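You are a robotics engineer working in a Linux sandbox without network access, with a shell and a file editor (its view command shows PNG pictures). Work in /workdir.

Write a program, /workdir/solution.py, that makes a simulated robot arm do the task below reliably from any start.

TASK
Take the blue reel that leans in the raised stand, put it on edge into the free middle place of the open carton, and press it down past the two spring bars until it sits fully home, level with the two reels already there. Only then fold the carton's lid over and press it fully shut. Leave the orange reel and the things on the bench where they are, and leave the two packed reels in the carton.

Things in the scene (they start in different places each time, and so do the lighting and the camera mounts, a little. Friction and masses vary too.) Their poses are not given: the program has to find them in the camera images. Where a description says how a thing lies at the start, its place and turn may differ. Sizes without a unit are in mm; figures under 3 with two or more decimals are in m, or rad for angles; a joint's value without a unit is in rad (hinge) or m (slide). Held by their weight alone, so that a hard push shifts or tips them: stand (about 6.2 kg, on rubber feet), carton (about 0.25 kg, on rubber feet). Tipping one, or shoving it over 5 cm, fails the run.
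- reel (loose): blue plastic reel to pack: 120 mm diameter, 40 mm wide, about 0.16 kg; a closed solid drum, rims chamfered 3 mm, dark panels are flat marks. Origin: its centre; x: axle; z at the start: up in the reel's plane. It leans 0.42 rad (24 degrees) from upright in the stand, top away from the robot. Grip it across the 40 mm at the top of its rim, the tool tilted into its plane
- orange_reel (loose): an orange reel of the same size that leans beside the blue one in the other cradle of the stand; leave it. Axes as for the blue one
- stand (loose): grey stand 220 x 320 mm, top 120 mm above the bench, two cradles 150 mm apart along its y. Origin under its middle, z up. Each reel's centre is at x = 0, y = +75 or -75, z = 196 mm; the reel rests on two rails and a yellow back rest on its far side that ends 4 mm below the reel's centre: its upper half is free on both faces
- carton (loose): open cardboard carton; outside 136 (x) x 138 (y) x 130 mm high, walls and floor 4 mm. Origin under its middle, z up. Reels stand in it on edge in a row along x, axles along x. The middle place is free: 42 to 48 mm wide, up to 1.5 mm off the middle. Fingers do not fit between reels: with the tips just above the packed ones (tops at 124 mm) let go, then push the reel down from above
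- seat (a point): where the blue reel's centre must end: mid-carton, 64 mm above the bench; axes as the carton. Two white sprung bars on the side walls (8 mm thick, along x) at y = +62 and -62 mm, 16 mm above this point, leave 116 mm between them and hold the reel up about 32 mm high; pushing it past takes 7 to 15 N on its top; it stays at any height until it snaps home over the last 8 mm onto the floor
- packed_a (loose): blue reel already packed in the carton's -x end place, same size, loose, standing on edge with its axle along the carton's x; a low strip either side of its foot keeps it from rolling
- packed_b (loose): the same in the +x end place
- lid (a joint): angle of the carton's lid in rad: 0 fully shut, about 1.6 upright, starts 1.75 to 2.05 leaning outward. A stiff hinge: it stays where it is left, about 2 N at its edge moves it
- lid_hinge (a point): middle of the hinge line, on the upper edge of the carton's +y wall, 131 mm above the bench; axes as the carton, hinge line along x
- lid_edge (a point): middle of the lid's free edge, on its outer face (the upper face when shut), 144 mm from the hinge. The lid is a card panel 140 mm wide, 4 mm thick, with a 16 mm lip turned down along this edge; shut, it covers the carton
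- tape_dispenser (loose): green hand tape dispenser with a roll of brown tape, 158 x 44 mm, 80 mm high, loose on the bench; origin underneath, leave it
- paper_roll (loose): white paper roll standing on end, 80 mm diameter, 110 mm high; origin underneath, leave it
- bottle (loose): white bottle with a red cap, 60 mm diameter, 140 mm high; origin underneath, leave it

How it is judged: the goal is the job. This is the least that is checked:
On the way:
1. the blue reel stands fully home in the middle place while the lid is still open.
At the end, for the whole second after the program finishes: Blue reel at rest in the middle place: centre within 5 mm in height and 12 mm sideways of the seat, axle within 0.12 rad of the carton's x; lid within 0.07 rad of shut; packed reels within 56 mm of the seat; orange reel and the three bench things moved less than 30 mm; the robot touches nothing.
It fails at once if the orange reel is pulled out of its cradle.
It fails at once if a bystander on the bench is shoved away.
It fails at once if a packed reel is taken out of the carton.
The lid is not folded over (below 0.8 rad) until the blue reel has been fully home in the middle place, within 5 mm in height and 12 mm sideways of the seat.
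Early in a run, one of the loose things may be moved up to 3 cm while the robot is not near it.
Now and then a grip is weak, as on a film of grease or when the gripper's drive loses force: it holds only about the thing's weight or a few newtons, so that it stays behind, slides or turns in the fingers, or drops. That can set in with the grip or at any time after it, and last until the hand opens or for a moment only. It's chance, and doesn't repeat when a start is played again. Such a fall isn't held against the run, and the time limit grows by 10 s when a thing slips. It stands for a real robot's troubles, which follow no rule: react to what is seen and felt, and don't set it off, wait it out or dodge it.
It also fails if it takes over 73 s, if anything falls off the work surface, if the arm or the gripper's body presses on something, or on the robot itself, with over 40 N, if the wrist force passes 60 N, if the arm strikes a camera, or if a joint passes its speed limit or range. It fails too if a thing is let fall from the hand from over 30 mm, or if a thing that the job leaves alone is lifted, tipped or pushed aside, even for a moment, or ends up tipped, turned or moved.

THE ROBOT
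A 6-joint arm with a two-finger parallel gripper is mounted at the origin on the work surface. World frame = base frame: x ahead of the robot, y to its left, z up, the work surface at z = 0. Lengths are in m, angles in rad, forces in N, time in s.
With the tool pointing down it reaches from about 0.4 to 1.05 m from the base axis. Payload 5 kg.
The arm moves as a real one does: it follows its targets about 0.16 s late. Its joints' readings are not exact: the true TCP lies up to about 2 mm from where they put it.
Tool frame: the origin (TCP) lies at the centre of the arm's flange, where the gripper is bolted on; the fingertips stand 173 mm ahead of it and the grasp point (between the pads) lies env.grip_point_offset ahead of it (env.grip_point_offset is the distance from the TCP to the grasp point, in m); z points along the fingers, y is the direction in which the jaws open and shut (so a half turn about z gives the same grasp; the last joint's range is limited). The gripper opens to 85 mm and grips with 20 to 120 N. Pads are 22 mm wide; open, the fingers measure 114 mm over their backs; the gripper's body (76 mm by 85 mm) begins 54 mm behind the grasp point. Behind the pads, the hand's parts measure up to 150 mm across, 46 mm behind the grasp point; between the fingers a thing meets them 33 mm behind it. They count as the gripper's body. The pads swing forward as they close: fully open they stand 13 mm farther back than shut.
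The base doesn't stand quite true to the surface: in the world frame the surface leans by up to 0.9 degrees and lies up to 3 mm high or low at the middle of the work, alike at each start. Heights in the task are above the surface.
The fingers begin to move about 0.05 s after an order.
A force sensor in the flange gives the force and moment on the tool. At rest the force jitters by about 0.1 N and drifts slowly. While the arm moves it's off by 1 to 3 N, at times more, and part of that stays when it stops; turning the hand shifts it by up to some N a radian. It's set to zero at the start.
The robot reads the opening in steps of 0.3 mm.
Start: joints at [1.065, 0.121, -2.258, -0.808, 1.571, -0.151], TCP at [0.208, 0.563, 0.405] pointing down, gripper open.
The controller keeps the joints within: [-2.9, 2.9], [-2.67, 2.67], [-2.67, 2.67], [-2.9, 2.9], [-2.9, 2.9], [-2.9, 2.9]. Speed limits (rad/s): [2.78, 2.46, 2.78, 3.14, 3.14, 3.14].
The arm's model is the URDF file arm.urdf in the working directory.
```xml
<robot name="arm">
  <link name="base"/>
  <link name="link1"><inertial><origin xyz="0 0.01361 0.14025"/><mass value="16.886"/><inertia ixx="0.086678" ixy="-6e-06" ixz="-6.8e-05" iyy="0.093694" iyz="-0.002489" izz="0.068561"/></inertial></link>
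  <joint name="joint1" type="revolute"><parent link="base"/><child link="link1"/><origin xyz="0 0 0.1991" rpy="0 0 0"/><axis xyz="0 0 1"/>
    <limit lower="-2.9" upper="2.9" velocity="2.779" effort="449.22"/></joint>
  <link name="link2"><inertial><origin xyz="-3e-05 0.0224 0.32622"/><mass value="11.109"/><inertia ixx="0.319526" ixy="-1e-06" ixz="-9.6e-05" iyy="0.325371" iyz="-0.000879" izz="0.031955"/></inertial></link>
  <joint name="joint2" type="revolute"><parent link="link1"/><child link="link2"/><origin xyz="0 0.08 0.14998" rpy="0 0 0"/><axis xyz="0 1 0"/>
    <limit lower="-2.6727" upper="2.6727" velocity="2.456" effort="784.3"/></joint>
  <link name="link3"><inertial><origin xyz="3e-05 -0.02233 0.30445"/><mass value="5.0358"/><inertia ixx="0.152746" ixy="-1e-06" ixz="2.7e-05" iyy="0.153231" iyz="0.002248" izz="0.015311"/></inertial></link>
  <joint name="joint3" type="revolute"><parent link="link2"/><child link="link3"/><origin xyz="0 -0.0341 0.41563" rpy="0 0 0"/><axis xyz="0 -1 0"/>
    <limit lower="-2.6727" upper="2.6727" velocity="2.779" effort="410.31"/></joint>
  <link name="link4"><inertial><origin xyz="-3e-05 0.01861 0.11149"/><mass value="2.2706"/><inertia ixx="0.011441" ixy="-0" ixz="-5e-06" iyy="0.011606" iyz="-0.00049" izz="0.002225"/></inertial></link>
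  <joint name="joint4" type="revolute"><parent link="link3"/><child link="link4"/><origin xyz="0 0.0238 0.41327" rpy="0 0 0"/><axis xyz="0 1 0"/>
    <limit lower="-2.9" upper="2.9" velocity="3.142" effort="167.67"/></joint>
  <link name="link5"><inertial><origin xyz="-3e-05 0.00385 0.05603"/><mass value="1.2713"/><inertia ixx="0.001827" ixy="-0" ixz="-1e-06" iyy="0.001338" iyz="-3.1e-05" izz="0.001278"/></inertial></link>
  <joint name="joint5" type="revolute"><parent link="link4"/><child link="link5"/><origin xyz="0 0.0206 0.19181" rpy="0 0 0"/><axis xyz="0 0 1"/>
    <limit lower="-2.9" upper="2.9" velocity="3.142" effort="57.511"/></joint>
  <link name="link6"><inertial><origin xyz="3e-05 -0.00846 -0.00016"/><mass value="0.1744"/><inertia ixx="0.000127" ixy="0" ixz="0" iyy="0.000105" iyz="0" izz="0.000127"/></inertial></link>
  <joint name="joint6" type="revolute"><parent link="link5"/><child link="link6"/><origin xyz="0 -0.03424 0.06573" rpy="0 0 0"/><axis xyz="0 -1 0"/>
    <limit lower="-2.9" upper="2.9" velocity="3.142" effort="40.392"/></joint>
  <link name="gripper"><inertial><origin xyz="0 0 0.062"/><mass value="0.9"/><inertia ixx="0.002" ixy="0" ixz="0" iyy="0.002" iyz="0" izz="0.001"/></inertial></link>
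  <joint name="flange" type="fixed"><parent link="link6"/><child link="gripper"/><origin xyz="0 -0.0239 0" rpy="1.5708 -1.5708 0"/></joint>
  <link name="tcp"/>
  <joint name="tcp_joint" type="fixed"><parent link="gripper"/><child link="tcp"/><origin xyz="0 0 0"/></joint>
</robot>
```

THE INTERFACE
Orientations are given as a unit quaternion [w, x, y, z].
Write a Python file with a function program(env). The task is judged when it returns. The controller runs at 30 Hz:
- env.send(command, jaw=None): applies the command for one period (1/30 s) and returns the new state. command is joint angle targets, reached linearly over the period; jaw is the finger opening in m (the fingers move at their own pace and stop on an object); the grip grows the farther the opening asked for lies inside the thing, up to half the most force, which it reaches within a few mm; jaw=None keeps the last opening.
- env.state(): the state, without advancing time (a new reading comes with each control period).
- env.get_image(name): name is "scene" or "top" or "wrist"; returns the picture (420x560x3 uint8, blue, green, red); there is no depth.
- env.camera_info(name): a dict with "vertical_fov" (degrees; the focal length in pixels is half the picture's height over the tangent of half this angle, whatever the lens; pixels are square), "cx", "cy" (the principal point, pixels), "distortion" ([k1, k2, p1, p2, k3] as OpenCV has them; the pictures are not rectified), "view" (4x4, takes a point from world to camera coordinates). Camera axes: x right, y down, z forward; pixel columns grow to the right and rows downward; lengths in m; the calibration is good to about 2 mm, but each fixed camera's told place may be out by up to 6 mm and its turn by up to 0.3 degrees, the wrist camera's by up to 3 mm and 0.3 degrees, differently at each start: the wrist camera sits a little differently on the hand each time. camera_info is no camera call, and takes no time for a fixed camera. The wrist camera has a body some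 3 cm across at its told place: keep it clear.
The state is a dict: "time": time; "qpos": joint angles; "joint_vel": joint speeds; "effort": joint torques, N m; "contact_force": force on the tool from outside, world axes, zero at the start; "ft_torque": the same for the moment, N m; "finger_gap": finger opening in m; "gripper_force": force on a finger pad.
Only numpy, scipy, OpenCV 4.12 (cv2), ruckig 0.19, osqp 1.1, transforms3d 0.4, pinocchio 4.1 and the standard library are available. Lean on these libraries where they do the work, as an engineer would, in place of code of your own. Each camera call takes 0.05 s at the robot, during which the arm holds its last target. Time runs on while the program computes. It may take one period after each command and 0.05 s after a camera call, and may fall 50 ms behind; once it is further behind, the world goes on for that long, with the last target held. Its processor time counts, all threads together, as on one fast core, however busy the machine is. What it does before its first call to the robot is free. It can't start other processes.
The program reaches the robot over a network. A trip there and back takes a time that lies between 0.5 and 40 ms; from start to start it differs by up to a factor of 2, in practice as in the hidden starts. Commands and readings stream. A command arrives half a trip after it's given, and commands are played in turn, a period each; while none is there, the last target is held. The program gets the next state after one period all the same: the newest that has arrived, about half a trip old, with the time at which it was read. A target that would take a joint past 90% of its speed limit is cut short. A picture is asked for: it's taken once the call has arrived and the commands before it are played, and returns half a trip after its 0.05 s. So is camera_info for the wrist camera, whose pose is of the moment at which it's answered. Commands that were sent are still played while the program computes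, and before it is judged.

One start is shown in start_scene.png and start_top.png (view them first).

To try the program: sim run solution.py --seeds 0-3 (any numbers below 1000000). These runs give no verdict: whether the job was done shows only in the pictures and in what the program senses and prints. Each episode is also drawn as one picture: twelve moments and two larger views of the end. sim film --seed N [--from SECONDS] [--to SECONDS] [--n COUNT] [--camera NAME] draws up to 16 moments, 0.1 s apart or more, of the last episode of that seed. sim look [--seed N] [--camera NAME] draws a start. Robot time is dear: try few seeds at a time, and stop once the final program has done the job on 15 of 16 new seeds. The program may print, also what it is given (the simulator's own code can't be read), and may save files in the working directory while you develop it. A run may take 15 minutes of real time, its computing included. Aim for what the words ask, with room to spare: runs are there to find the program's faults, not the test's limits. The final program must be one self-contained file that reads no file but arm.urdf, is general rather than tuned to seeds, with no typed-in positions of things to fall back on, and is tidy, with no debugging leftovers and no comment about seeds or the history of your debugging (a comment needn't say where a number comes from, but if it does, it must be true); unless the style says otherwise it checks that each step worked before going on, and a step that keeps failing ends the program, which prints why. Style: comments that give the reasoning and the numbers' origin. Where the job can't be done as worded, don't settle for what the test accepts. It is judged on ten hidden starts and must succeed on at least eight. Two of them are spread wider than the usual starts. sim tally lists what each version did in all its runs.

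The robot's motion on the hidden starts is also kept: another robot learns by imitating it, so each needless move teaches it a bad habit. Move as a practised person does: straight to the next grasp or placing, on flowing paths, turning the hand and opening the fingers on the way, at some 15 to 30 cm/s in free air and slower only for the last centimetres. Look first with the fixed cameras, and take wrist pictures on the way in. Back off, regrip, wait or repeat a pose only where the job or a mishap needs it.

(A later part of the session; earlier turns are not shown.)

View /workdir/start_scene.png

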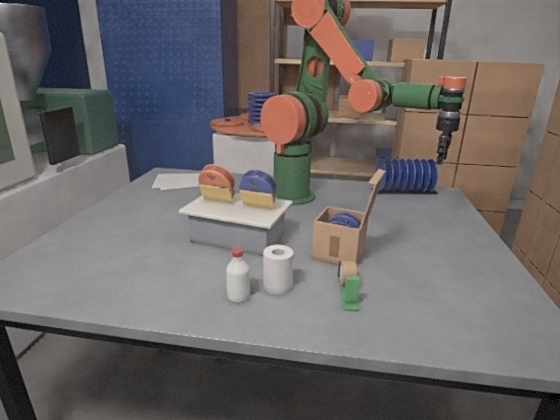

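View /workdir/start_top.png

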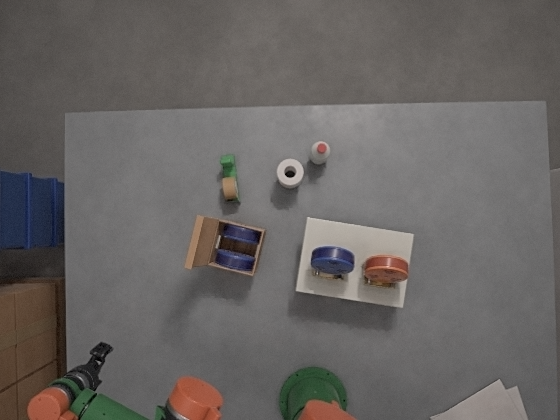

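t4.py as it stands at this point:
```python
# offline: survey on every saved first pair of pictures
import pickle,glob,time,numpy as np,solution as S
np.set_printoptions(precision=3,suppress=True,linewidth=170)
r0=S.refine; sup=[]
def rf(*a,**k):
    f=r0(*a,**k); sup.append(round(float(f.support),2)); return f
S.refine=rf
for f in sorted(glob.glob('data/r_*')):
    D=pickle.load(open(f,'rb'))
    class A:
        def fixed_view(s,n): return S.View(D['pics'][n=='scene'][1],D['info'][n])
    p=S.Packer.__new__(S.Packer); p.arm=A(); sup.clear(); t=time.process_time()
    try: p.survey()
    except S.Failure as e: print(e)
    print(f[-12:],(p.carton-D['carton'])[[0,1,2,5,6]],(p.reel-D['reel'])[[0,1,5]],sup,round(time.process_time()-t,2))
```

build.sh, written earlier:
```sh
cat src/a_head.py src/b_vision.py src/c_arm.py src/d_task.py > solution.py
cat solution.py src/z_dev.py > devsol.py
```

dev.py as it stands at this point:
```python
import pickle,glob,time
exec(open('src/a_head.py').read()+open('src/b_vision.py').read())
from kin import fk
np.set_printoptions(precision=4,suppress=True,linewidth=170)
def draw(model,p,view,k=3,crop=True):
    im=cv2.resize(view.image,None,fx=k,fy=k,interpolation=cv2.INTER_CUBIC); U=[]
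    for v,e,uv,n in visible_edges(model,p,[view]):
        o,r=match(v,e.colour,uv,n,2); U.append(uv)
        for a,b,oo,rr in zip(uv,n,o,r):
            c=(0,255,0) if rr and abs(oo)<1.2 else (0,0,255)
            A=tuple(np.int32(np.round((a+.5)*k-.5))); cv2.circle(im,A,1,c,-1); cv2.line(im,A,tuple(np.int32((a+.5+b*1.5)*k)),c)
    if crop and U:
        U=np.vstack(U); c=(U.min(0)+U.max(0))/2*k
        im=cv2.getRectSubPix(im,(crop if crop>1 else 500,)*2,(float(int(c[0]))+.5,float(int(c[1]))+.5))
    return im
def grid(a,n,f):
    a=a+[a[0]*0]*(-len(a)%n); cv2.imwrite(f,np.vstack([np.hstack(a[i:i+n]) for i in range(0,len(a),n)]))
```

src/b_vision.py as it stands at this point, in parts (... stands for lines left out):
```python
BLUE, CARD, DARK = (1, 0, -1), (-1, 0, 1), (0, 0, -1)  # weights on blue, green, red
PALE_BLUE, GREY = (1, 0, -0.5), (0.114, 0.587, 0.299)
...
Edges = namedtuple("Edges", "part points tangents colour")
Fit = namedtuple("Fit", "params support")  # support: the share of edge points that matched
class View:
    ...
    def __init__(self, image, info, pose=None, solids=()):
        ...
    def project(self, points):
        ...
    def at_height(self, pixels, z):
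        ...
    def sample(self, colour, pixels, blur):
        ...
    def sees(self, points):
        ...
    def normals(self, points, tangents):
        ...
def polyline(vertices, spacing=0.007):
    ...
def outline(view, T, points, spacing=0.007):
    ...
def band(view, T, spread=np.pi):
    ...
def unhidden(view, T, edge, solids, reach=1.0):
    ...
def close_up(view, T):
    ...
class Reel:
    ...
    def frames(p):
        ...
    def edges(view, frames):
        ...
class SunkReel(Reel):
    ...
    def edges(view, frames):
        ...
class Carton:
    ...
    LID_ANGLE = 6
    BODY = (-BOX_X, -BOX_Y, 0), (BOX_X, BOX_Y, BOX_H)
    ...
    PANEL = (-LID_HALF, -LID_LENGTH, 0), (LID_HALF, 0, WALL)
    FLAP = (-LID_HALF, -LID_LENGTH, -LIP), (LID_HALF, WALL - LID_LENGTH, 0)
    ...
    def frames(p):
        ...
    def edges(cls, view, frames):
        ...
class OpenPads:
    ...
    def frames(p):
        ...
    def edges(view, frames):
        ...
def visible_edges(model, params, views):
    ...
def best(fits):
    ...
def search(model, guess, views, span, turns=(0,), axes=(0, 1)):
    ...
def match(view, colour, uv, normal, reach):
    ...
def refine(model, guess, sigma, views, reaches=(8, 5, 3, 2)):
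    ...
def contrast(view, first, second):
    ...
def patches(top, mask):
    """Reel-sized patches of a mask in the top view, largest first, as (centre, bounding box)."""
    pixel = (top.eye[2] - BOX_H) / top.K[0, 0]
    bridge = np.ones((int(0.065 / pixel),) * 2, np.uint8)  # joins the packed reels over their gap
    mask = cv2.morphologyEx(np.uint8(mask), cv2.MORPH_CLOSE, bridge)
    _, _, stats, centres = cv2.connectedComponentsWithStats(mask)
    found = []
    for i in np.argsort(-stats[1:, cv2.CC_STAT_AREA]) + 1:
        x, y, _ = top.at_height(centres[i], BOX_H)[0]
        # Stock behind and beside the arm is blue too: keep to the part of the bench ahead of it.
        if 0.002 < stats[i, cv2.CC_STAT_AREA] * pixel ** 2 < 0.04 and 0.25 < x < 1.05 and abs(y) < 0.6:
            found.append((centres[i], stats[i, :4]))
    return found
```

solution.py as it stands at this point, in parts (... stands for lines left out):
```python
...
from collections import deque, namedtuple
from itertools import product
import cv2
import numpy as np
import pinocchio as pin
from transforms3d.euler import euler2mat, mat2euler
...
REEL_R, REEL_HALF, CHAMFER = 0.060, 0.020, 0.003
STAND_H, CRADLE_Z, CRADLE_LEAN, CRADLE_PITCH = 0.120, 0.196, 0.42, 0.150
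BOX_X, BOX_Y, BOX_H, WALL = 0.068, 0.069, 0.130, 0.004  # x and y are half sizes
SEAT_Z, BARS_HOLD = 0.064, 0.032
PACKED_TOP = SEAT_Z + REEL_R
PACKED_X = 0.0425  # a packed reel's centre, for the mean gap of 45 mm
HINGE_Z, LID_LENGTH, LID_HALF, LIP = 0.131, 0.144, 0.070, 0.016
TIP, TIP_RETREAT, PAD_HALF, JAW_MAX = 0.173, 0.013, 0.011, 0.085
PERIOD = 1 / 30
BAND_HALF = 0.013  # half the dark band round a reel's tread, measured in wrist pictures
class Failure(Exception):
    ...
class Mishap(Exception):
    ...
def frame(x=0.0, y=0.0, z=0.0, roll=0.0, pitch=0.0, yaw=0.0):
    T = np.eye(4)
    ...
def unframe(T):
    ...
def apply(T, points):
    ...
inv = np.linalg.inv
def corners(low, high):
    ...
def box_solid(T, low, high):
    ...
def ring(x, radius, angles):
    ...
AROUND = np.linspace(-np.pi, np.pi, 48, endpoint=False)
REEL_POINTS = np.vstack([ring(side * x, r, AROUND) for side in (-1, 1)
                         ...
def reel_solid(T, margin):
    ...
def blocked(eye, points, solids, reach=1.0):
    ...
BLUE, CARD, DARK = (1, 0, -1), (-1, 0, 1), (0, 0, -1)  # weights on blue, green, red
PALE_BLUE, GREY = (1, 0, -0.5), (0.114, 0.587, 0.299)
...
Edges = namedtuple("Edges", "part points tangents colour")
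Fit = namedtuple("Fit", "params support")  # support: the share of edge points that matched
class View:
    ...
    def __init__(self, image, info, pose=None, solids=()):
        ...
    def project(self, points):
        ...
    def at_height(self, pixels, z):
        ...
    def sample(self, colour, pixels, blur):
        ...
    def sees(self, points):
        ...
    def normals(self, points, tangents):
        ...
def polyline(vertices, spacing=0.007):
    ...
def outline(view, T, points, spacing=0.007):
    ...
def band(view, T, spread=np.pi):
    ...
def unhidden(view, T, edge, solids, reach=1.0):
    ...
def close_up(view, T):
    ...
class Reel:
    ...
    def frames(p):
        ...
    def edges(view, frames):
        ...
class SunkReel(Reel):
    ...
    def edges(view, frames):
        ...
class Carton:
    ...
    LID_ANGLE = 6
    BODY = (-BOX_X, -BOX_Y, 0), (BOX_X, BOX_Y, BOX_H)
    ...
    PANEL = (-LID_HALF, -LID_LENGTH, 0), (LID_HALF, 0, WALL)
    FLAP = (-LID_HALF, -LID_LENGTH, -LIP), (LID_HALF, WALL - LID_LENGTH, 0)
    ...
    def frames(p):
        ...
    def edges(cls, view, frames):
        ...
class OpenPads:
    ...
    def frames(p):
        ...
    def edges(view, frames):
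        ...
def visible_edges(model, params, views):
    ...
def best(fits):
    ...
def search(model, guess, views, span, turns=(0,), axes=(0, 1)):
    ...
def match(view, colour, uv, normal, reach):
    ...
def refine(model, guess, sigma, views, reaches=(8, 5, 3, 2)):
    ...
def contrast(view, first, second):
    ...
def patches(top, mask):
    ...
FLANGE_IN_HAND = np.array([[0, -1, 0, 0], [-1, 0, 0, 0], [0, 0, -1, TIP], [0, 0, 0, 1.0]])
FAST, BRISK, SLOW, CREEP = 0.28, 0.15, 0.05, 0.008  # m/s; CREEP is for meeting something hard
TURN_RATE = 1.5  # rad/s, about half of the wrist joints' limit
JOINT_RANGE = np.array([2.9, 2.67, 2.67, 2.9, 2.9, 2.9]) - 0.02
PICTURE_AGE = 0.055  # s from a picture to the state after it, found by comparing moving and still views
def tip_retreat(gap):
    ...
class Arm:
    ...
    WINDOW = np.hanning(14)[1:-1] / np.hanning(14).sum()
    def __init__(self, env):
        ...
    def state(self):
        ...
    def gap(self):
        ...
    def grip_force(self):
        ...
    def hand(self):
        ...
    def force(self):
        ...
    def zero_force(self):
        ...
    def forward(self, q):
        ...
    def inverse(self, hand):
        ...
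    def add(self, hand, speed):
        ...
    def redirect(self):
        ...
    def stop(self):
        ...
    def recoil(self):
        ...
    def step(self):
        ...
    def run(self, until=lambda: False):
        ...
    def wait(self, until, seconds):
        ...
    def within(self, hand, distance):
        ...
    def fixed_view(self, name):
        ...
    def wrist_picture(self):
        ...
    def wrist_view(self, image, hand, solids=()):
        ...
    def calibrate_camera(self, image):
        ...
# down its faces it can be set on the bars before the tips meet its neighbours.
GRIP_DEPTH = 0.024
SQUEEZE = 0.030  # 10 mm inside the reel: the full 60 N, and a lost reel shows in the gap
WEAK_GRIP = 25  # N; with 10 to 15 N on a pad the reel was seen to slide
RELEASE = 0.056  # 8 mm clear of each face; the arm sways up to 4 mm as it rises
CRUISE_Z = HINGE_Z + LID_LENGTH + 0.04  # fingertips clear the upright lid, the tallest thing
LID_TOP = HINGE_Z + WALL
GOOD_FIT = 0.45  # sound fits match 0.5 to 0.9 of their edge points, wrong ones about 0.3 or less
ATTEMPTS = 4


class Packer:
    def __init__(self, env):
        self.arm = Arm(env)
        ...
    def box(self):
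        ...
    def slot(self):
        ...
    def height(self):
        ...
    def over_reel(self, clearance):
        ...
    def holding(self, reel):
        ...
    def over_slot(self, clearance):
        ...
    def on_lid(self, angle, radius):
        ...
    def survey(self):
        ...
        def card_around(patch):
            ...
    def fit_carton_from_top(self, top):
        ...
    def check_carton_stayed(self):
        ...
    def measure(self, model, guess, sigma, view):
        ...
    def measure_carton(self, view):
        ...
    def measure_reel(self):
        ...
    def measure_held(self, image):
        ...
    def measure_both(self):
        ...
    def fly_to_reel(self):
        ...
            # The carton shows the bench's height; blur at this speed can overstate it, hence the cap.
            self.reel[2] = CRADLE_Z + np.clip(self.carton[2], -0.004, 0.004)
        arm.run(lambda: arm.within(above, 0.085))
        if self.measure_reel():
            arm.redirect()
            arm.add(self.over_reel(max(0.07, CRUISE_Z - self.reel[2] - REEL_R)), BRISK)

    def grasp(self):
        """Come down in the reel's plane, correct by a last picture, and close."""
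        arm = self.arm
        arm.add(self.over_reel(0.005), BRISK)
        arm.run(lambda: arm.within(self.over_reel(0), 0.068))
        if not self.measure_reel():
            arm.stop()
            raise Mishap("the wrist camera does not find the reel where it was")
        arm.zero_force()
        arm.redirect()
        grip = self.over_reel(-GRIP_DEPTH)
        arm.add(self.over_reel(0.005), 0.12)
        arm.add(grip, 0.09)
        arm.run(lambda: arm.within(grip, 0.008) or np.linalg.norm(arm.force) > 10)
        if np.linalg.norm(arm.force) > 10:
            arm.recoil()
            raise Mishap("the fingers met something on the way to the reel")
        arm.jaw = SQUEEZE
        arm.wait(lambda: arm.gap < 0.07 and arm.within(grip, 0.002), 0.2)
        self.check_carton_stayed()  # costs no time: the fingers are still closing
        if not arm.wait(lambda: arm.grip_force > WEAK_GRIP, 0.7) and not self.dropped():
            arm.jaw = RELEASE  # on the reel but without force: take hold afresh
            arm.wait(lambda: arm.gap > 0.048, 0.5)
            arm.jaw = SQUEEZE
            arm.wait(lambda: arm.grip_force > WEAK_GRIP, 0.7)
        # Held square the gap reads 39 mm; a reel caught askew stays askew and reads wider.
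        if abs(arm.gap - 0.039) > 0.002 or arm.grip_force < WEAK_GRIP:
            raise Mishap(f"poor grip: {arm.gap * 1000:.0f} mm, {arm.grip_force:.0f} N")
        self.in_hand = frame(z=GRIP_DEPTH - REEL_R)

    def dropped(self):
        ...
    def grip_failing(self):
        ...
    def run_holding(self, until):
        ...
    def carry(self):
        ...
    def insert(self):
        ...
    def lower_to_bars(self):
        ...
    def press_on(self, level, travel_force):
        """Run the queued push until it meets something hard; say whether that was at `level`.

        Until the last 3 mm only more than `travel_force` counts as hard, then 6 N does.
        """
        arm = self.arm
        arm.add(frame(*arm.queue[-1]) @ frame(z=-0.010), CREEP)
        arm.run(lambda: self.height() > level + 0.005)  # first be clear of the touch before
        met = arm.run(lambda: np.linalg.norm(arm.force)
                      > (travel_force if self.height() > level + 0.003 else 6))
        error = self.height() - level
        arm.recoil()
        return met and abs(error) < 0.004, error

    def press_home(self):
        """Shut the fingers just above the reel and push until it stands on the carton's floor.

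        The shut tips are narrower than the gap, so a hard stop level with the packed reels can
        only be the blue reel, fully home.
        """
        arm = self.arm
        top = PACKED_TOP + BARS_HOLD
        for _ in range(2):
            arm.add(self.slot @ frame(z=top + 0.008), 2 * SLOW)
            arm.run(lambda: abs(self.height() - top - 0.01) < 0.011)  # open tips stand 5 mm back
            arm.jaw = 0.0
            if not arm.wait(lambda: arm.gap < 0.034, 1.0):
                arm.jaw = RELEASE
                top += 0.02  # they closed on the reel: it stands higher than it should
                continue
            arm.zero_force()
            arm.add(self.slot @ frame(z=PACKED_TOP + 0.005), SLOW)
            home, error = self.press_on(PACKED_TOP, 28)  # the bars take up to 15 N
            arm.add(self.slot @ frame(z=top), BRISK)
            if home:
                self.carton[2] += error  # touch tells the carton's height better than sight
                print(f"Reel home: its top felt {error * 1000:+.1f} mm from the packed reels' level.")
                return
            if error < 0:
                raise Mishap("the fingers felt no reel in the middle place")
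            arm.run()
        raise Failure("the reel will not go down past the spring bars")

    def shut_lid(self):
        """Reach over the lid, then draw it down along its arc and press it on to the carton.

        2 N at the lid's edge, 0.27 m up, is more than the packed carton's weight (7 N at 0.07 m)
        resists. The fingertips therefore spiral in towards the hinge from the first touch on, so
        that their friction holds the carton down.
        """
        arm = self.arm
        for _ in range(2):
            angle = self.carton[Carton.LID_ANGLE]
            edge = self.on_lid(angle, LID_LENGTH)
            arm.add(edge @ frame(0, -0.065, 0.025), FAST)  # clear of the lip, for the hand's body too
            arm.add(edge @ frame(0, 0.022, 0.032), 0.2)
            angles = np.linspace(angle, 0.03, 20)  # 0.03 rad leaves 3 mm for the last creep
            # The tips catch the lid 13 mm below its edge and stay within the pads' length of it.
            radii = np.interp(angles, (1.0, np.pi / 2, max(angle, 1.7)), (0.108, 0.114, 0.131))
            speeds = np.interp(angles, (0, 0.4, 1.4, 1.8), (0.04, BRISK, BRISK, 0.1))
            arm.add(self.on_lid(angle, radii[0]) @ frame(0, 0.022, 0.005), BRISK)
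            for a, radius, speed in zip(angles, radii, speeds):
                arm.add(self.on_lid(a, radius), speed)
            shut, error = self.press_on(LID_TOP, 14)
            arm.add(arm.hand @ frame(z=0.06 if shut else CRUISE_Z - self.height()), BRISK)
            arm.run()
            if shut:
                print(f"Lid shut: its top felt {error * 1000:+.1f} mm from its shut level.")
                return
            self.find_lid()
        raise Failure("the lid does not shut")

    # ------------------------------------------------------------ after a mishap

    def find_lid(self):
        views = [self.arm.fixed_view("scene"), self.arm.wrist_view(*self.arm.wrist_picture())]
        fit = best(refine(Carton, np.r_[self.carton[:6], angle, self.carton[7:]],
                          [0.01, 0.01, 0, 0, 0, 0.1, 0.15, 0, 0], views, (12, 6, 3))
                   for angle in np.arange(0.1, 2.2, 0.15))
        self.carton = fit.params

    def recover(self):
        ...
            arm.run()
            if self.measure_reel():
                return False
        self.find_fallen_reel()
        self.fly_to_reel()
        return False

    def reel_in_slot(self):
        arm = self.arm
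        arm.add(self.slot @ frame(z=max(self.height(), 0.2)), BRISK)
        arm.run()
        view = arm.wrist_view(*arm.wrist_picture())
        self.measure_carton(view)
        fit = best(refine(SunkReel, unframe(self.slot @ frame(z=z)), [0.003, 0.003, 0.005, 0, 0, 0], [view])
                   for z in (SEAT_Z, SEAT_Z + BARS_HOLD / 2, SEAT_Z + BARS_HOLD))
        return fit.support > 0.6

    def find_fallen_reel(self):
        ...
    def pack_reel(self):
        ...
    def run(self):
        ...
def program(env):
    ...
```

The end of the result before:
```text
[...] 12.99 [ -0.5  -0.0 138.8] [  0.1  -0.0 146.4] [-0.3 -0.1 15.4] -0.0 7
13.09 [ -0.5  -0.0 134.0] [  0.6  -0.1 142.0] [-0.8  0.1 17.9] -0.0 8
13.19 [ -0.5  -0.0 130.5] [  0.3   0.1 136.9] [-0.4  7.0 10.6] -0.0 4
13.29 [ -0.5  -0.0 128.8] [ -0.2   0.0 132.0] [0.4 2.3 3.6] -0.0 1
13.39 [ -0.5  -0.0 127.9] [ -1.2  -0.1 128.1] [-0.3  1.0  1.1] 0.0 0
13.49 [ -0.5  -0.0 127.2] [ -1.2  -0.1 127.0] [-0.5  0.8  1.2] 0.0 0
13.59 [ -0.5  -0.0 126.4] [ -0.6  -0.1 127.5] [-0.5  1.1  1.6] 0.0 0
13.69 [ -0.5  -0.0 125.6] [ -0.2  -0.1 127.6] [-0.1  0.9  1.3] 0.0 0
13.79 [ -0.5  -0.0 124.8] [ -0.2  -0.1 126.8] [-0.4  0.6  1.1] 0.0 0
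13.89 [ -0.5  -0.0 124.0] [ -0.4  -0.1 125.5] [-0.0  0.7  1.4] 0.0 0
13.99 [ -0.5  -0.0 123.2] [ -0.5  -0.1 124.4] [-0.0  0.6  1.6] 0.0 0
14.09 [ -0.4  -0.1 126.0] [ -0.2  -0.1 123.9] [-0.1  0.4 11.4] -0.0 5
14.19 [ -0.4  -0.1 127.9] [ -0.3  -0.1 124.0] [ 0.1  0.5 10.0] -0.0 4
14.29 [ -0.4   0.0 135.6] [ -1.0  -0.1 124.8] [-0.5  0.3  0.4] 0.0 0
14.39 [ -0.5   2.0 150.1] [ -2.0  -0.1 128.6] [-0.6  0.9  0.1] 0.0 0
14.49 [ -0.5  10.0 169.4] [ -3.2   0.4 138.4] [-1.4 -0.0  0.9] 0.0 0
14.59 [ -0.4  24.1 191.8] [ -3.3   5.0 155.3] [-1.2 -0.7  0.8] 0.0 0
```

```bash
cd /workdir; python - <<'E'
s=open('src/d_task.py').read()
def rep(a,b):
    global s
    assert s.count(a)==1,a
    s=s.replace(a,b)
rep("of their edge points, wrong ones about 0.3 or less","of their edge points")
rep('''"""Run the queued push until it meets something hard; say whether that was at `level`.

        Until the last 3 mm only more than `travel_force` counts as hard, then 6 N does.
''','''"""Run the queued push, creeping on for 10 mm, until it meets something hard.

        Until 3 mm above `level` only more than `travel_force` counts as hard, then 6 N does.
        Returns whether the stop was at that level, and how far above it the fingertips got.
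''')
rep("self.press_on(LID_TOP, 14)","self.press_on(LID_TOP, 14)  # hinge and friction take up to 6 N")
rep("""self.press_on(PACKED_TOP, 28)  # the bars take up to 15 N""","""self.press_on(PACKED_TOP, 28)  # the bars read up to about 18 N""")
rep("            arm.add(edge @ frame(0, 0.022, 0.032), 0.2)\n","            arm.add(edge @ frame(0, 0.022, 0.032), 0.2)  # blending cuts this corner by some 10 mm\n")
rep("    def find_lid(self):\n",'''    def find_lid(self):
        """Fit the lid from guesses all along its swing, as it may have stopped anywhere."""
''')
rep("    def reel_in_slot(self):\n",'''    def reel_in_slot(self):
        """Look from above for a reel in the middle place, anywhere from the bars to the floor."""
''')
rep('''    def grasp(self):
        """Come down in the reel's plane, correct by a last picture, and close."""''','''    def grasp(self):
        """Come down in the reel's plane, correct by a last picture, and close. The targets run
        some 50 mm ahead of the hand, so the picture is taken 68 mm out to leave room for that."""''')
open('src/d_task.py','w').write(s)
E
sh build.sh; awk 'length>110{print FILENAME": "FNR}' solution.py; sed -n '/^# -* the arm/,$p' solution.py
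```

```text
# ---------------------------------------------------------------- the arm
# The hand frame lies at the shut fingertips: x is the way the jaws open, z points back up the
# tool, so it lines up with a reel's or the carton's frame when the hand is square to it. The
# wrist camera is then on the -y side, away from the lid, which it would otherwise strike.
FLANGE_IN_HAND = np.array([[0, -1, 0, 0], [-1, 0, 0, 0], [0, 0, -1, TIP], [0, 0, 0, 1.0]])

FAST, BRISK, SLOW, CREEP = 0.28, 0.15, 0.05, 0.008  # m/s; CREEP is for meeting something hard
TURN_RATE = 1.5  # rad/s, about half of the wrist joints' limit
JOINT_RANGE = np.array([2.9, 2.67, 2.67, 2.9, 2.9, 2.9]) - 0.02
PICTURE_AGE = 0.055  # s from a picture to the state after it, found by comparing moving and still views


def tip_retreat(gap):
    """How far the fingertips stand back at this opening (they swing on an arc)."""
    return TIP_RETREAT * (gap / JAW_MAX) ** 2


class Arm:
    """Follows a queue of straight legs through a 0.4 s window that blends them into one curve."""

    WINDOW = np.hanning(14)[1:-1] / np.hanning(14).sum()

    def __init__(self, env):
        self.env = env
        self.model = pin.buildModelFromUrdf("arm.urdf")
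        self.data, self.flange = self.model.createData(), self.model.getFrameId("tcp")
        self.states = deque([env.state()], maxlen=15)
        self.target, self.jaw = np.array(self.state["qpos"]), JAW_MAX
        self.queue = deque()
        self.recent = deque([unframe(self.hand)] * len(self.WINDOW), maxlen=len(self.WINDOW))
        self.force_zero = np.zeros(3)
        self.lens = env.camera_info("wrist")
        self.camera_in_hand = inv(self.hand) @ inv(self.lens["view"])

    @property
    def state(self):
        return self.states[-1]

    @property
    def gap(self):
        return self.state["finger_gap"]

    @property
    def grip_force(self):
        return self.state["gripper_force"]

    @property
    def hand(self):
        return self.forward(self.state["qpos"]) @ inv(FLANGE_IN_HAND)

    @property
    def force(self):
        return np.mean([s["contact_force"] for s in list(self.states)[-2:]], axis=0) - self.force_zero

    def zero_force(self):
        """Turning the hand shifts the reading by over 10 N, so zero it before each contact."""
        self.force_zero = np.mean([s["contact_force"] for s in list(self.states)[-6:]], axis=0)

    def forward(self, q):
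        pin.framesForwardKinematics(self.model, self.data, np.asarray(q, float))
        return self.data.oMf[self.flange].homogeneous

    def inverse(self, hand):
        q = self.target.copy()
        for _ in range(10):
            error = pin.log6(inv(self.forward(q)) @ hand @ FLANGE_IN_HAND).vector
            if np.abs(error).max() < 1e-6 and (np.abs(q) < JOINT_RANGE).all():
                return q
            q += np.linalg.solve(pin.computeFrameJacobian(self.model, self.data, q, self.flange), error)
        raise Failure(f"the hand cannot reach {hand[:3, 3].round(3)}")

    def add(self, hand, speed):
        """Queue a straight leg to this pose of the hand."""
        start, end = (self.queue or self.recent)[-1], unframe(hand)
        end[5] = (end[5] + 2) % (2 * np.pi) - 2  # the start's yaw is near pi: wrap well away from it
        seconds = max(np.linalg.norm((end - start)[:3]) / speed,
                      np.linalg.norm((end - start)[3:]) / TURN_RATE)
        self.queue.extend(np.linspace(start, end, max(round(seconds / PERIOD), 1) + 1)[1:])

    def redirect(self):
        """Drop the legs still to come; the next ones blend in from the present motion."""
        self.queue.clear()

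    def stop(self):
        """Go no further than the last target sent."""
        self.queue.clear()
        self.recent.extend([self.WINDOW @ np.array(self.recent)] * len(self.WINDOW))

    def recoil(self):
        """End a touch. The targets lead the arm and a hard contact gains some 20 N per mm, so
        the target is put back at once to 2 mm short of where the arm is."""
        self.queue.clear()
        self.recent.extend([unframe(self.hand @ frame(z=0.002))] * len(self.WINDOW))

    def step(self):
        self.recent.append(self.queue.popleft() if self.queue else self.recent[-1])
        self.target = self.inverse(frame(*(self.WINDOW @ np.array(self.recent))))
        self.states.append(self.env.send(self.target, self.jaw))

    def run(self, until=lambda: False):
        """Move until the condition holds (True) or the arm has arrived (False)."""
        lag = 0
        while lag < 6:  # 0.2 s covers the arm's lag
            self.step()
            if until():
                return True
            lag = 0 if self.queue or np.ptp(self.recent, axis=0).max() > 2e-4 else lag + 1
        return False

    def wait(self, until, seconds):
        """Carry on with what is queued until the condition holds (True) or time is up."""
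        for _ in range(round(seconds / PERIOD)):
            if until():
                return True
            self.step()
        return until()

    def within(self, hand, distance):
        return np.linalg.norm(self.hand[:3, 3] - hand[:3, 3]) < distance

    def fixed_view(self, name):
        return View(self.env.get_image(name), self.env.camera_info(name))

    def wrist_picture(self):
        """A wrist picture and the hand's pose at the moment it was taken."""
        image = self.env.get_image("wrist")
        self.states.append(self.env.state())
        times = [s["time"] for s in self.states]
        q = [np.interp(times[-1] - PICTURE_AGE, times, joint)
             for joint in np.transpose([s["qpos"] for s in self.states])]
        return image, self.forward(q) @ inv(FLANGE_IN_HAND)

    def wrist_view(self, image, hand, solids=()):
        """The picture placed for this hand pose, with rough boxes for the hand's own parts."""
        half, tip = self.gap / 2, tip_retreat(self.gap)
        pad = (half - 0.002, -0.013, tip - 0.002), (half + 0.016, 0.013, 0.06)
        links = (half - 0.004, -0.020, tip + 0.042), (half + 0.036, 0.020, 0.09)
        body = (0, -0.038, 0.104), (0.045, 0.038, TIP)
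        parts = [box_solid(hand @ frame(yaw=turn), *part)
                 for part in (pad, links, body) for turn in (0, np.pi)]
        return View(image, self.lens, hand @ self.camera_in_hand, parts + list(solids))

    def calibrate_camera(self, image):
        """Take out the wrist camera's mounting error by finding the open fingertips in its view."""
        view = View(image, self.lens, inv(FLANGE_IN_HAND) @ self.camera_in_hand)
        fit = refine(OpenPads, np.zeros(3), [0.003] * 3, [view], (12, 6, 3, 2))
        if fit.support > 0.6:
            self.camera_in_hand = FLANGE_IN_HAND @ frame(*-fit.params) @ view.pose
        return fit.support > 0.6


# ---------------------------------------------------------------- the job

# On the bars the reel's top stands 32 mm above the packed ones, so with the fingertips 24 mm
# down its faces it can be set on the bars before the tips meet its neighbours.
GRIP_DEPTH = 0.024
SQUEEZE = 0.030  # 10 mm inside the reel: the full 60 N, and a lost reel shows in the gap
WEAK_GRIP = 25  # N; with 10 to 15 N on a pad the reel was seen to slide
RELEASE = 0.056  # 8 mm clear of each face; the arm sways up to 4 mm as it rises
CRUISE_Z = HINGE_Z + LID_LENGTH + 0.04  # fingertips clear the upright lid, the tallest thing
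LID_TOP = HINGE_Z + WALL
GOOD_FIT = 0.45  # sound fits match 0.5 to 0.9 of their edge points
ATTEMPTS = 4


class Packer:
    def __init__(self, env):
        self.arm = Arm(env)
        self.start = self.arm.hand
        self.carton = self.carton_from_top = self.reel = None  # model parameters
        self.orange_side = None  # along the blue reel's y; None once that has left its cradle
        self.in_hand = None  # the held reel's frame in the hand's
        self.calibrated = False

    # ------------------------------------------------------------ poses of the hand

    @property
    def box(self):
        return frame(*self.carton[:6])

    @property
    def slot(self):
        """The carton's frame, moved to the middle of the gap between the packed reels."""
        return self.box @ frame(self.carton[7:9].mean())

    def height(self):
        """The fingertips' height above the bench under the carton."""
        return apply(inv(self.slot), self.arm.hand[:3, 3])[2]

    def over_reel(self, clearance):
        """Fingertips this far above the reel's rim. They keep 1.5 mm to the side away from the
        back rest, so that closing tips the reel off the rest instead of wedging it there."""
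        return frame(*self.reel) @ frame(-0.0015, 0, REEL_R + clearance)

    def holding(self, reel):
        """The hand's pose that puts the held reel at this frame."""
        return reel @ inv(self.in_hand)

    def over_slot(self, clearance):
        """The held reel's underside this far above the packed reels' tops."""
        return self.holding(self.slot @ frame(z=PACKED_TOP + REEL_R + clearance))

    def on_lid(self, angle, radius):
        """Upright shut fingers against the lid's outer face: their side meets its edge while it
        leans outward, the corner of their tips meets it `radius` from the hinge after that."""
        corner, edge = apply(frame(0, BOX_Y, HINGE_Z, -angle), [(0, -radius, WALL), (0, -LID_LENGTH, WALL)])
        return self.box @ frame(0, max(corner[1], edge[1]) + PAD_HALF, corner[2])

    # ------------------------------------------------------------ looking

    def survey(self):
        """Find the carton and the reel with the fixed cameras, to about a centimetre."""
        top, scene = self.arm.fixed_view("top"), self.arm.fixed_view("scene")
        tint = contrast(top, 0, 2)  # the bench is near 0, reels above 0.15, card below -0.12
        blue = patches(top, tint > 0.15)[:2]
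        if len(blue) < 2:
            raise Failure("the top camera does not show both the blue reel and the packed ones")

        def card_around(patch):
            u, v, width, height = patch[1]
            return np.mean(tint[max(v - 4, 0):v + height + 4, max(u - 4, 0):u + width + 4] < -0.12)

        (reel, _), (packed, _) = sorted(blue, key=card_around)
        guess = np.r_[top.at_height(packed, PACKED_TOP)[0, :2], 0, 0, 0, 0, 1.9, -PACKED_X, PACKED_X]
        guess = search(Carton, guess, [top], 0.02, np.arange(-0.9, 0.91, 0.15))
        carton = refine(Carton, guess, [0.02, 0.02, 0.002, 0, 0, 0.1, 0.15, 0, 0], [top, scene])
        self.carton = carton.params
        self.carton_from_top = self.fit_carton_from_top(top).params

        # From above a leaning reel can look almost round; the line to its neighbour gives its turn.
        centre = top.at_height(reel, CRADLE_Z)[0]
        offsets = [top.at_height(pixel, CRADLE_Z)[0] - centre
                   for pixel, _ in patches(top, contrast(top, 2, 1) > 0.2)]
        offsets = [d for d in offsets if abs(np.linalg.norm(d) - CRADLE_PITCH) < 0.04]
        if not offsets:
            raise Failure("the top camera shows no orange reel beside the blue one")
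        self.orange_side = np.sign(offsets[0][1])
        dx, dy, _ = offsets[0] * self.orange_side
        reel = refine(Reel, np.r_[centre, 0, CRADLE_LEAN, np.arctan2(-dx, dy)],
                      [0.02, 0.02, 0, 0, 0, 0.02], [top], (5, 3, 2))
        self.reel = reel.params
        if min(carton.support, reel.support) < 0.3:  # lenient: the wrist camera measures both again
            raise Failure("the carton or the reel does not match its model in the fixed cameras")

    def fit_carton_from_top(self, top):
        guess = search(Carton, self.carton, [top], 0.045)
        return refine(Carton, guess, [0.02, 0.02, 0, 0, 0, 0.1, 0.02, 0, 0], [top], (5, 3, 2))

    def check_carton_stayed(self):
        """If the carton was moved behind the hand's back, its lid could be in the reel's way."""
        fit = self.fit_carton_from_top(self.arm.fixed_view("top"))
        if fit.support > GOOD_FIT and np.linalg.norm((fit.params - self.carton_from_top)[:2]) > 0.008:
            self.carton, self.carton_from_top = fit.params, fit.params.copy()

    def measure(self, model, guess, sigma, view):
        """Fit a thing in a wrist view. The search covers a 3 cm shove plus the fixed cameras'
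        error; other turns cost time, so they are tried only if the fit is not clearly right."""
        shifted = search(model, guess, [view], 0.045)
        fit = refine(model, shifted, sigma, [view])
        if np.linalg.norm(shifted - guess) > 0.012:  # moved, or was one edge taken for another?
            fit = best([fit, refine(model, guess, sigma, [view])])
        if fit.support < 0.55:
            turned = search(model, guess, [view], 0.045, (-0.3, -0.15, 0.15, 0.3))
            fit = best([fit, refine(model, turned, sigma, [view])])
        return fit

    def measure_carton(self, view):
        fit = self.measure(Carton, self.carton,
                           [0.02, 0.02, 0.006, 0.004, 0.004, 0.1, 0.05, 0.002, 0.002], view)
        if fit.support > GOOD_FIT:
            self.carton = fit.params
        return fit.support > GOOD_FIT

    def measure_reel(self):
        """In its cradle the reel's height and lean are known better than one view tells them."""
        z, lean = (0.001, 0.005) if self.orange_side else (0.005, 0.05)
        fit = self.measure(Reel, self.reel, [0.02, 0.02, z, 0, lean, 0.1],
                           self.arm.wrist_view(*self.arm.wrist_picture()))
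        if fit.support > GOOD_FIT:
            self.reel = fit.params
        return fit.support > GOOD_FIT

    def measure_held(self, image):
        """Update where the reel sits in the fingers. The pads keep it square, but it can slide
        or swing in its own plane."""
        view = self.arm.wrist_view(image, np.eye(4))
        guess = search(Reel, unframe(self.in_hand), [view], 0.03, axes=(1, 2))
        fit = refine(Reel, guess, [0.001, 0.01, 0.01, 0, 0.003, 0.005], [view], (12, 6, 3, 2))
        if fit.support > GOOD_FIT:
            self.in_hand = frame(*fit.params[:3])
        return fit.support > GOOD_FIT

    def measure_both(self):
        """Reel and carton from one picture: what is left of the camera's error cancels."""
        image, hand = self.arm.wrist_picture()
        self.measure_held(image)
        return self.measure_carton(self.arm.wrist_view(image, hand, [reel_solid(hand @ self.in_hand, 0.003)]))

    # ------------------------------------------------------------ fetching the reel

    def fly_to_reel(self):
        """Swing over the carton, which lies on the way, and measure its gap while the empty hand
        leaves it in full view; then on to above the reel, turning the hand all along."""
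        arm = self.arm
        above = self.over_reel(max(0.09, CRUISE_Z - self.reel[2] - REEL_R))
        start = unframe(arm.hand)
        way, turn = self.carton[:2] - start[:2], 0.65 * (self.reel[5] - start[5])
        # Be at full height 0.23 m short of the carton: lid 0.15, half the hand 0.06, and room.
< truncated lines 309-324 >
...  arm.add(self.over_reel(max(0.07, CRUISE_Z - self.reel[2] - REEL_R)), BRISK)

    def grasp(self):
        """Come down in the reel's plane, correct by a last picture, and close. The targets run
        some 50 mm ahead of the hand, so the picture is taken 68 mm out to leave room for that."""
        arm = self.arm
        arm.add(self.over_reel(0.005), BRISK)
        arm.run(lambda: arm.within(self.over_reel(0), 0.068))
        if not self.measure_reel():
            arm.stop()
            raise Mishap("the wrist camera does not find the reel where it was")
        arm.zero_force()
        arm.redirect()
        grip = self.over_reel(-GRIP_DEPTH)
        arm.add(self.over_reel(0.005), 0.12)
        arm.add(grip, 0.09)
        arm.run(lambda: arm.within(grip, 0.008) or np.linalg.norm(arm.force) > 10)
        if np.linalg.norm(arm.force) > 10:
            arm.recoil()
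            raise Mishap("the fingers met something on the way to the reel")
        arm.jaw = SQUEEZE
        arm.wait(lambda: arm.gap < 0.07 and arm.within(grip, 0.002), 0.2)
        self.check_carton_stayed()  # costs no time: the fingers are still closing
        if not arm.wait(lambda: arm.grip_force > WEAK_GRIP, 0.7) and not self.dropped():
            arm.jaw = RELEASE  # on the reel but without force: take hold afresh
            arm.wait(lambda: arm.gap > 0.048, 0.5)
            arm.jaw = SQUEEZE
            arm.wait(lambda: arm.grip_force > WEAK_GRIP, 0.7)
        # Held square the gap reads 39 mm; a reel caught askew stays askew and reads wider.
        if abs(arm.gap - 0.039) > 0.002 or arm.grip_force < WEAK_GRIP:
            raise Mishap(f"poor grip: {arm.gap * 1000:.0f} mm, {arm.grip_force:.0f} N")
        self.in_hand = frame(z=GRIP_DEPTH - REEL_R)

    def dropped(self):
        return self.arm.gap < 0.036

    def grip_failing(self):
        """Weak for 0.2 s on end; a shorter dip costs only a few mm of slide, which is measured."""
        return all(s["gripper_force"] < WEAK_GRIP for s in list(self.arm.states)[-6:])

    def run_holding(self, until):
        """Like Arm.run, but give up as soon as the fingers close on nothing."""
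        met = self.arm.run(lambda: self.dropped() or until())
        if self.dropped():
            self.arm.redirect()
            raise Mishap("the reel slipped out of the fingers")
        return met

    def carry(self):
        """Draw the reel out in its own plane and swing it to above the carton, righting it."""
        arm = self.arm
        seen = self.measure_held(arm.wrist_picture()[0])
        seat, grip, at_first = frame(*self.reel), arm.hand, self.in_hand
        lifted = seat @ frame(-0.003, 0, 0.08)  # 24 mm more than it takes to clear the back rest
        start, end = unframe(lifted), unframe(self.over_slot(0.06) @ self.in_hand)
        if self.orange_side:
            # Reels fit in spheres of 63 mm radius: 0.14 m between centres passes the orange one.
            orange, way = apply(seat, (0, self.orange_side * CRADLE_PITCH, 0)), (end - start)[:2]
            abreast = (orange[:2] - start[:2]) @ way / (way @ way)
            shares, z = [0.5 * abreast, min(1.4 * abreast, 0.9)] if abreast > 0 else [], orange[2] + 0.14
        else:
            shares, z = [0, 1], CRUISE_Z + REEL_R  # from wherever it fell: over everything
        arm.add(self.holding(lifted), BRISK)
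        for share in shares:
            via = start + share * (end - start)
            arm.add(self.holding(frame(*via[:2], z, *via[3:])), FAST)
        arm.add(self.over_slot(0.06), FAST)
        arm.add(self.over_slot(0.03), SLOW)

        # A grip that has begun to give is put right here, where the reel can still be set down.
        self.run_holding(lambda: not arm.within(grip, 0.025) or self.grip_failing())
        self.measure_held(arm.wrist_picture()[0])
        slid = seen and np.linalg.norm((self.in_hand - at_first)[:3, 3]) > 0.006  # fits scatter by 2 mm
        self.run_holding(lambda: slid or not arm.within(grip, 0.06) or self.grip_failing())
        if slid or self.grip_failing():
            arm.stop()
            arm.add(self.holding(seat @ frame(z=0.003)), 2 * SLOW)
            self.run_holding(lambda: False)
            raise Mishap("the grip was giving way, so the reel has been set down again")

        self.run_holding(lambda: arm.within(self.over_slot(0.06), 0.035))
        if self.measure_both():
            arm.redirect()
            arm.add(self.over_slot(0.04), 2 * SLOW)

    # ------------------------------------------------------------ packing it

    def insert(self):
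        """Line the reel up by a last picture, lower it on to the spring bars and let go."""
        arm = self.arm
        for _ in range(3):
            arm.add(self.over_slot(0.012), SLOW)
            self.run_holding(lambda: arm.within(self.over_slot(0), 0.034))
            if self.measure_both() and self.lower_to_bars():
                arm.jaw = RELEASE
                if not arm.wait(lambda: arm.gap > 0.043, 1.0):
                    raise Failure("the fingers do not open")
                return
            arm.redirect()
            arm.add(self.over_slot(0.04), 2 * SLOW)
            self.run_holding(lambda: False)
        raise Failure("the reel will not go between the packed ones")

    def lower_to_bars(self):
        arm = self.arm
        # 3 mm into the bars, so it does not drop when let go; tips 4 mm above the packed reels.
        centre = max(SEAT_Z + BARS_HOLD - 0.003, PACKED_TOP + 0.004 + self.in_hand[2, 3])
        end = self.holding(self.slot @ frame(z=centre))
        arm.zero_force()
        arm.redirect()
        arm.add(self.over_slot(0.01), SLOW)
        arm.add(self.over_slot(-0.008), SLOW)  # until past both 3 mm chamfers
        arm.add(end @ frame(z=0.02), 2 * SLOW)
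        arm.add(end, SLOW)
        # Nothing should resist until the last 30 mm. There it is the bars, met early if the reel
        # has slid down in the fingers; they give way at 15 N at most.
        self.run_holding(lambda: arm.within(end, 0.03) or np.linalg.norm(arm.force) > 7)
        if not arm.within(end, 0.03):
            arm.recoil()
            return False
        self.run_holding(lambda: arm.within(end, 0.0025) or np.linalg.norm(arm.force) > 15)
        arm.stop()
        return True

    def press_on(self, level, travel_force):
        """Run the queued push, creeping on for 10 mm, until it meets something hard.

        Until 3 mm above `level` only more than `travel_force` counts as hard, then 6 N does.
        Returns whether the stop was at that level, and how far above it the fingertips got.
        """
        arm = self.arm
        arm.add(frame(*arm.queue[-1]) @ frame(z=-0.010), CREEP)
        arm.run(lambda: self.height() > level + 0.005)  # first be clear of the touch before
        met = arm.run(lambda: np.linalg.norm(arm.force)
                      > (travel_force if self.height() > level + 0.003 else 6))
        error = self.height() - level
        arm.recoil()
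        return met and abs(error) < 0.004, error

    def press_home(self):
        """Shut the fingers just above the reel and push until it stands on the carton's floor.

        The shut tips are narrower than the gap, so a hard stop level with the packed reels can
        only be the blue reel, fully home.
        """
        arm = self.arm
        top = PACKED_TOP + BARS_HOLD
        for _ in range(2):
            arm.add(self.slot @ frame(z=top + 0.008), 2 * SLOW)
            arm.run(lambda: abs(self.height() - top - 0.01) < 0.011)  # open tips stand 5 mm back
            arm.jaw = 0.0
            if not arm.wait(lambda: arm.gap < 0.034, 1.0):
                arm.jaw = RELEASE
                top += 0.02  # they closed on the reel: it stands higher than it should
                continue
            arm.zero_force()
            arm.add(self.slot @ frame(z=PACKED_TOP + 0.005), SLOW)
            home, error = self.press_on(PACKED_TOP, 28)  # the bars read up to about 18 N
            arm.add(self.slot @ frame(z=top), BRISK)
            if home:
                self.carton[2] += error  # touch tells the carton's height better than sight
                print(f"Reel home: its top felt {error * 1000:+.1f} mm from the packed reels' level.")
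                return
            if error < 0:
                raise Mishap("the fingers felt no reel in the middle place")
            arm.run()
        raise Failure("the reel will not go down past the spring bars")

    def shut_lid(self):
        """Reach over the lid, then draw it down along its arc and press it on to the carton.

        2 N at the lid's edge, 0.27 m up, is more than the packed carton's weight (7 N at 0.07 m)
        resists. The fingertips therefore spiral in towards the hinge from the first touch on, so
        that their friction holds the carton down.
        """
        arm = self.arm
        for _ in range(2):
            angle = self.carton[Carton.LID_ANGLE]
            edge = self.on_lid(angle, LID_LENGTH)
            arm.add(edge @ frame(0, -0.065, 0.025), FAST)  # clear of the lip, for the hand's body too
            arm.add(edge @ frame(0, 0.022, 0.032), 0.2)  # blending cuts this corner by some 10 mm
            angles = np.linspace(angle, 0.03, 20)  # 0.03 rad leaves 3 mm for the last creep
            # The tips catch the lid 13 mm below its edge and stay within the pads' length of it.
            radii = np.interp(angles, (1.0, np.pi / 2, max(angle, 1.7)), (0.108, 0.114, 0.131))
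            speeds = np.interp(angles, (0, 0.4, 1.4, 1.8), (0.04, BRISK, BRISK, 0.1))
            arm.add(self.on_lid(angle, radii[0]) @ frame(0, 0.022, 0.005), BRISK)
            for a, radius, speed in zip(angles, radii, speeds):
                arm.add(self.on_lid(a, radius), speed)
            shut, error = self.press_on(LID_TOP, 14)  # hinge and friction take up to 6 N
            arm.add(arm.hand @ frame(z=0.06 if shut else CRUISE_Z - self.height()), BRISK)
            arm.run()
            if shut:
                print(f"Lid shut: its top felt {error * 1000:+.1f} mm from its shut level.")
                return
            self.find_lid()
        raise Failure("the lid does not shut")

    # ------------------------------------------------------------ after a mishap

    def find_lid(self):
        """Fit the lid from guesses all along its swing, as it may have stopped anywhere."""
        views = [self.arm.fixed_view("scene"), self.arm.wrist_view(*self.arm.wrist_picture())]
        fit = best(refine(Carton, np.r_[self.carton[:6], angle, self.carton[7:]],
                          [0.01, 0.01, 0, 0, 0, 0.1, 0.15, 0, 0], views, (12, 6, 3))
                   for angle in np.arange(0.1, 2.2, 0.15))
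        self.carton = fit.params

    def recover(self):
        """Find the reel again, nearest places first. Return whether it is in the middle place;
        if it is not, leave the open hand on its way to it."""
        arm = self.arm
        arm.jaw = JAW_MAX
        arm.wait(lambda: arm.gap > 0.05, 0.5)
        hand = frame(*arm.recent[-1])
        if np.linalg.norm((hand - self.slot)[:2, 3]) < 0.05:
            if self.reel_in_slot():
                return True
        elif np.linalg.norm((hand - self.over_reel(0))[:3, 3]) < 0.12:
            arm.add(self.over_reel(0.06), BRISK)
            arm.run()
            if self.measure_reel():
                return False
        self.find_fallen_reel()
        self.fly_to_reel()
        return False

    def reel_in_slot(self):
        """Look from above for a reel in the middle place, anywhere from the bars to the floor."""
        arm = self.arm
        arm.add(self.slot @ frame(z=max(self.height(), 0.2)), BRISK)
        arm.run()
        view = arm.wrist_view(*arm.wrist_picture())
        self.measure_carton(view)
        fit = best(refine(SunkReel, unframe(self.slot @ frame(z=z)), [0.003, 0.003, 0.005, 0, 0, 0], [view])
                   for z in (SEAT_Z, SEAT_Z + BARS_HOLD / 2, SEAT_Z + BARS_HOLD))
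        return fit.support > 0.6

    def find_fallen_reel(self):
        """Take the arm out of the fixed cameras' view and find the reel once it has stopped."""
        arm = self.arm
        here, aside = unframe(arm.hand), unframe(self.start)
        arm.add(frame(*here[:2], max(here[2], CRUISE_Z), *here[3:]), FAST)
        arm.add(frame(*aside[:2], CRUISE_Z, 0, 0, aside[5] / 2), FAST)
        arm.run()
        self.check_carton_stayed()
        pixel = None
        for _ in range(12):
            top = arm.fixed_view("top")
            mask = np.uint8(contrast(top, 0, 2) > 0.15)
            carton = top.project(apply(self.box, corners(*Carton.BODY)))
            cv2.fillConvexPoly(mask, cv2.convexHull(np.int32(carton)), 0)
            found = patches(top, mask)
            if not found:
                raise Failure("the fallen reel is not to be seen on the bench or the stand")
            pixel, before = found[0][0], pixel
            if before is not None and np.linalg.norm(pixel - before) < 0.7:
                break
            arm.wait(lambda: False, 0.3)
        views, bench = [top, arm.fixed_view("scene")], self.carton[2]
        # It can lean in a cradle, or stand on edge or lie flat on the bench or the stand's top.
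        rests = [(CRADLE_Z, CRADLE_LEAN)] + [(floor + z, lean) for floor in (0, STAND_H)
                                             for z, lean in ((REEL_R, 0), (REEL_HALF, np.pi / 2))]
        fit = best(refine(Reel, search(Reel, np.r_[top.at_height(pixel, bench + z)[0], 0, lean, 0], views,
                                       0.015, np.arange(-0.8, 2.3, 0.2)),
                          [0.01, 0.01, 0.01, 0, 0.1, 0.1], views, (6, 4, 2)) for z, lean in rests)
        if abs(fit.params[4]) > 0.7:
            raise Failure("the fallen reel lies flat, and is too wide for the fingers that way")
        if fit.support < GOOD_FIT:
            raise Failure("the fallen reel's pose cannot be made out")
        self.reel, self.orange_side = fit.params, None

    # ------------------------------------------------------------ the whole job

    def pack_reel(self):
        in_slot = False
        for attempt in range(1, ATTEMPTS + 1):
            try:
                if not in_slot:
                    self.grasp()
                    self.carry()
                    self.insert()
                self.press_home()
                return
            except Mishap as mishap:
                print(f"Attempt {attempt}: {mishap}.")
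                if attempt < ATTEMPTS:
                    in_slot = self.recover()
        raise Failure(f"the reel is not packed after {ATTEMPTS} attempts")

    def run(self):
        self.survey()
        self.calibrated = self.arm.calibrate_camera(self.arm.wrist_picture()[0])
        self.fly_to_reel()
        self.pack_reel()
        self.shut_lid()


def program(env):
    try:
        Packer(env).run()
    except Failure as failure:
        print(f"Stopped: {failure}.")
```

```bash
cd /workdir; python - <<'E'
def rep(a,b):
    global s
    assert s.count(a)==1,a
    s=s.replace(a,b)
s=open('src/b_vision.py').read()
rep("bridge = np.ones((int(0.065 / pixel),) * 2, np.uint8)  # joins the packed reels over their gap","bridge = np.ones((5, 5), np.uint8)  # about 14 mm: closes over glints and the dark marks")
rep("as (centre, bounding box).","as (centre, OpenCV's stats).")
rep("found.append((centres[i], stats[i, :4]))","found.append((centres[i], stats[i]))")
rep("if 0.002 < stats","if 0.001 < stats")
open('src/b_vision.py','w').write(s)
s=open('src/d_task.py').read()
a=s.index("        blue = patches(top, tint > 0.15)[:2]"); b=s.index("        guess = np.r_[top.at_height(packed")
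s=s[:a]+'''        blue = patches(top, tint > 0.15)
        card = np.array([np.mean(tint[max(v - 4, 0):v + height + 4, max(u - 4, 0):u + width + 4] < -0.12)
                         for _, (u, v, width, height, _) in blue])
        # The packed reels are the patches with card all round; the one to fetch has little.
        boxed = card > 0.5 * card.max(initial=0)
        if boxed.all() or not boxed.any():
            raise Failure("the top camera does not show both the blue reel and the packed ones")
        pixels = np.array([pixel for pixel, _ in blue])
        reel, packed = pixels[~boxed][0], pixels[boxed][:2].mean(axis=0)
'''+s[b:]
rep("search(Carton, guess, [top], 0.02, np","search(Carton, guess, [top], 0.03, np")
rep('''        # Held square the gap reads 39 mm; a reel caught askew stays askew and reads wider.
''','''        # Held square the gap reads 39 mm; a reel caught askew stays askew and reads wider.
        arm.wait(lambda: arm.gap < 0.041, 0.2)
''')
open('src/d_task.py','w').write(s)
E
sh build.sh; python t4.py | cut -c1-120; python - <<'E'
import glob,pickle,numpy as np,solution as S
for f in sorted(glob.glob('data/r_*')):
    D=pickle.load(open(f,'rb')); top=S.View(D['pics'][0][1],D['info']['top']); tint=S.contrast(top,0,2)
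    print([(int(a),round(float(np.mean(tint[max(v-4,0):v+h+4,max(u-4,0):u+w+4]<-0.12)),2)) for _,(u,v,w,h,a) in S.patches(top,tint>.15)],[int(p[1][4]) for p in S.patches(top,S.contrast(top,2,1)>.2)])
E
```

```text
6624.077.pkl [ 0.006  0.003  0.009 -0.019  1.807] [ 0.007  0.003 -0.042] [0.76, 0.89, 0.66] 0.1
6774.868.pkl [0.025 0.011 0.003 0.254 1.945] [ 0.003 -0.006  0.016] [0.36, 0.27, 0.77] 0.09
6779.036.pkl [ 0.007  0.005  0.003 -0.002  1.905] [ 0.01  -0.002  0.023] [0.87, 0.77, 0.76] 0.09
6781.734.pkl [-0.002  0.003  0.001 -0.015  1.823] [-0.003  0.005 -0.004] [0.66, 0.85, 0.8] 0.08
6782.347.pkl [-0.001  0.     0.004 -0.02   2.043] [ 0.005 -0.    -0.295] [0.82, 0.82, 0.72] 0.08
6832.875.pkl [ 0.003 -0.003  0.002 -0.001  1.872] [-0.001 -0.001  0.002] [0.78, 0.89, 0.76] 0.1
the top camera does not show both the blue reel and the packed ones
[(852, 0.02), (162, 0.05), (138, 0.11)] [621]
[(428, 0.02), (412, 0.11), (334, 0.16)] [448]
[(665, 0.0), (275, 0.12), (181, 0.09)] [542]
[(986, 0.02), (376, 0.14), (371, 0.12)] [907]
[(1072, 0.05), (390, 0.18), (321, 0.19)] [1044]
[(1146, 0.04), (200, 0.11), (184, 0.1)] [1056]
[(346, 0.0)] [310]
[(853, 0.04), (501, 0.12), (405, 0.15)] [639]
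[(725, 0.03), (316, 0.13), (283, 0.16)] [444]
[(1072, 0.05), (390, 0.18), (321, 0.19)] [1044]
[(739, 0.06), (361, 0.06), (269, 0.13)] [599]
[(949, 0.04), (315, 0.02), (276, 0.05)] [864]
[(776, 0.0), (140, 0.09), (138, 0.13)] [746]
[(859, 0.04), (333, 0.16), (284, 0.19)] [768]
[(609, 0.0), (151, 0.05), (142, 0.0)] [363]
[(547, 0.01), (416, 0.11), (387, 0.15)] [523]
[(610, 0.03), (326, 0.11), (153, 0.11)] [525]
[(927, 0.03), (377, 0.19), (307, 0.2)] [888]
[(759, 0.01), (135, 0.0), (123, 0.02)] [610]
[(428, 0.02), (412, 0.11), (334, 0.16)] [448]
[(428, 0.02), (412, 0.11), (334, 0.16)] [448]
[(1072, 0.05), (390, 0.18), (321, 0.19)] [1044]
Traceback (most recent call last):
  File "/workdir/t4.py", line 15, in <module>
    print(f[-12:],(p.carton-D['carton'])[[0,1,2,5,6]],(p.reel-D['reel'])[[0,1,5]],sup,round(time.process_time()-t,2))
                   ^^^^^^^^
AttributeError: 'Packer' object has no attribute 'carton'
```

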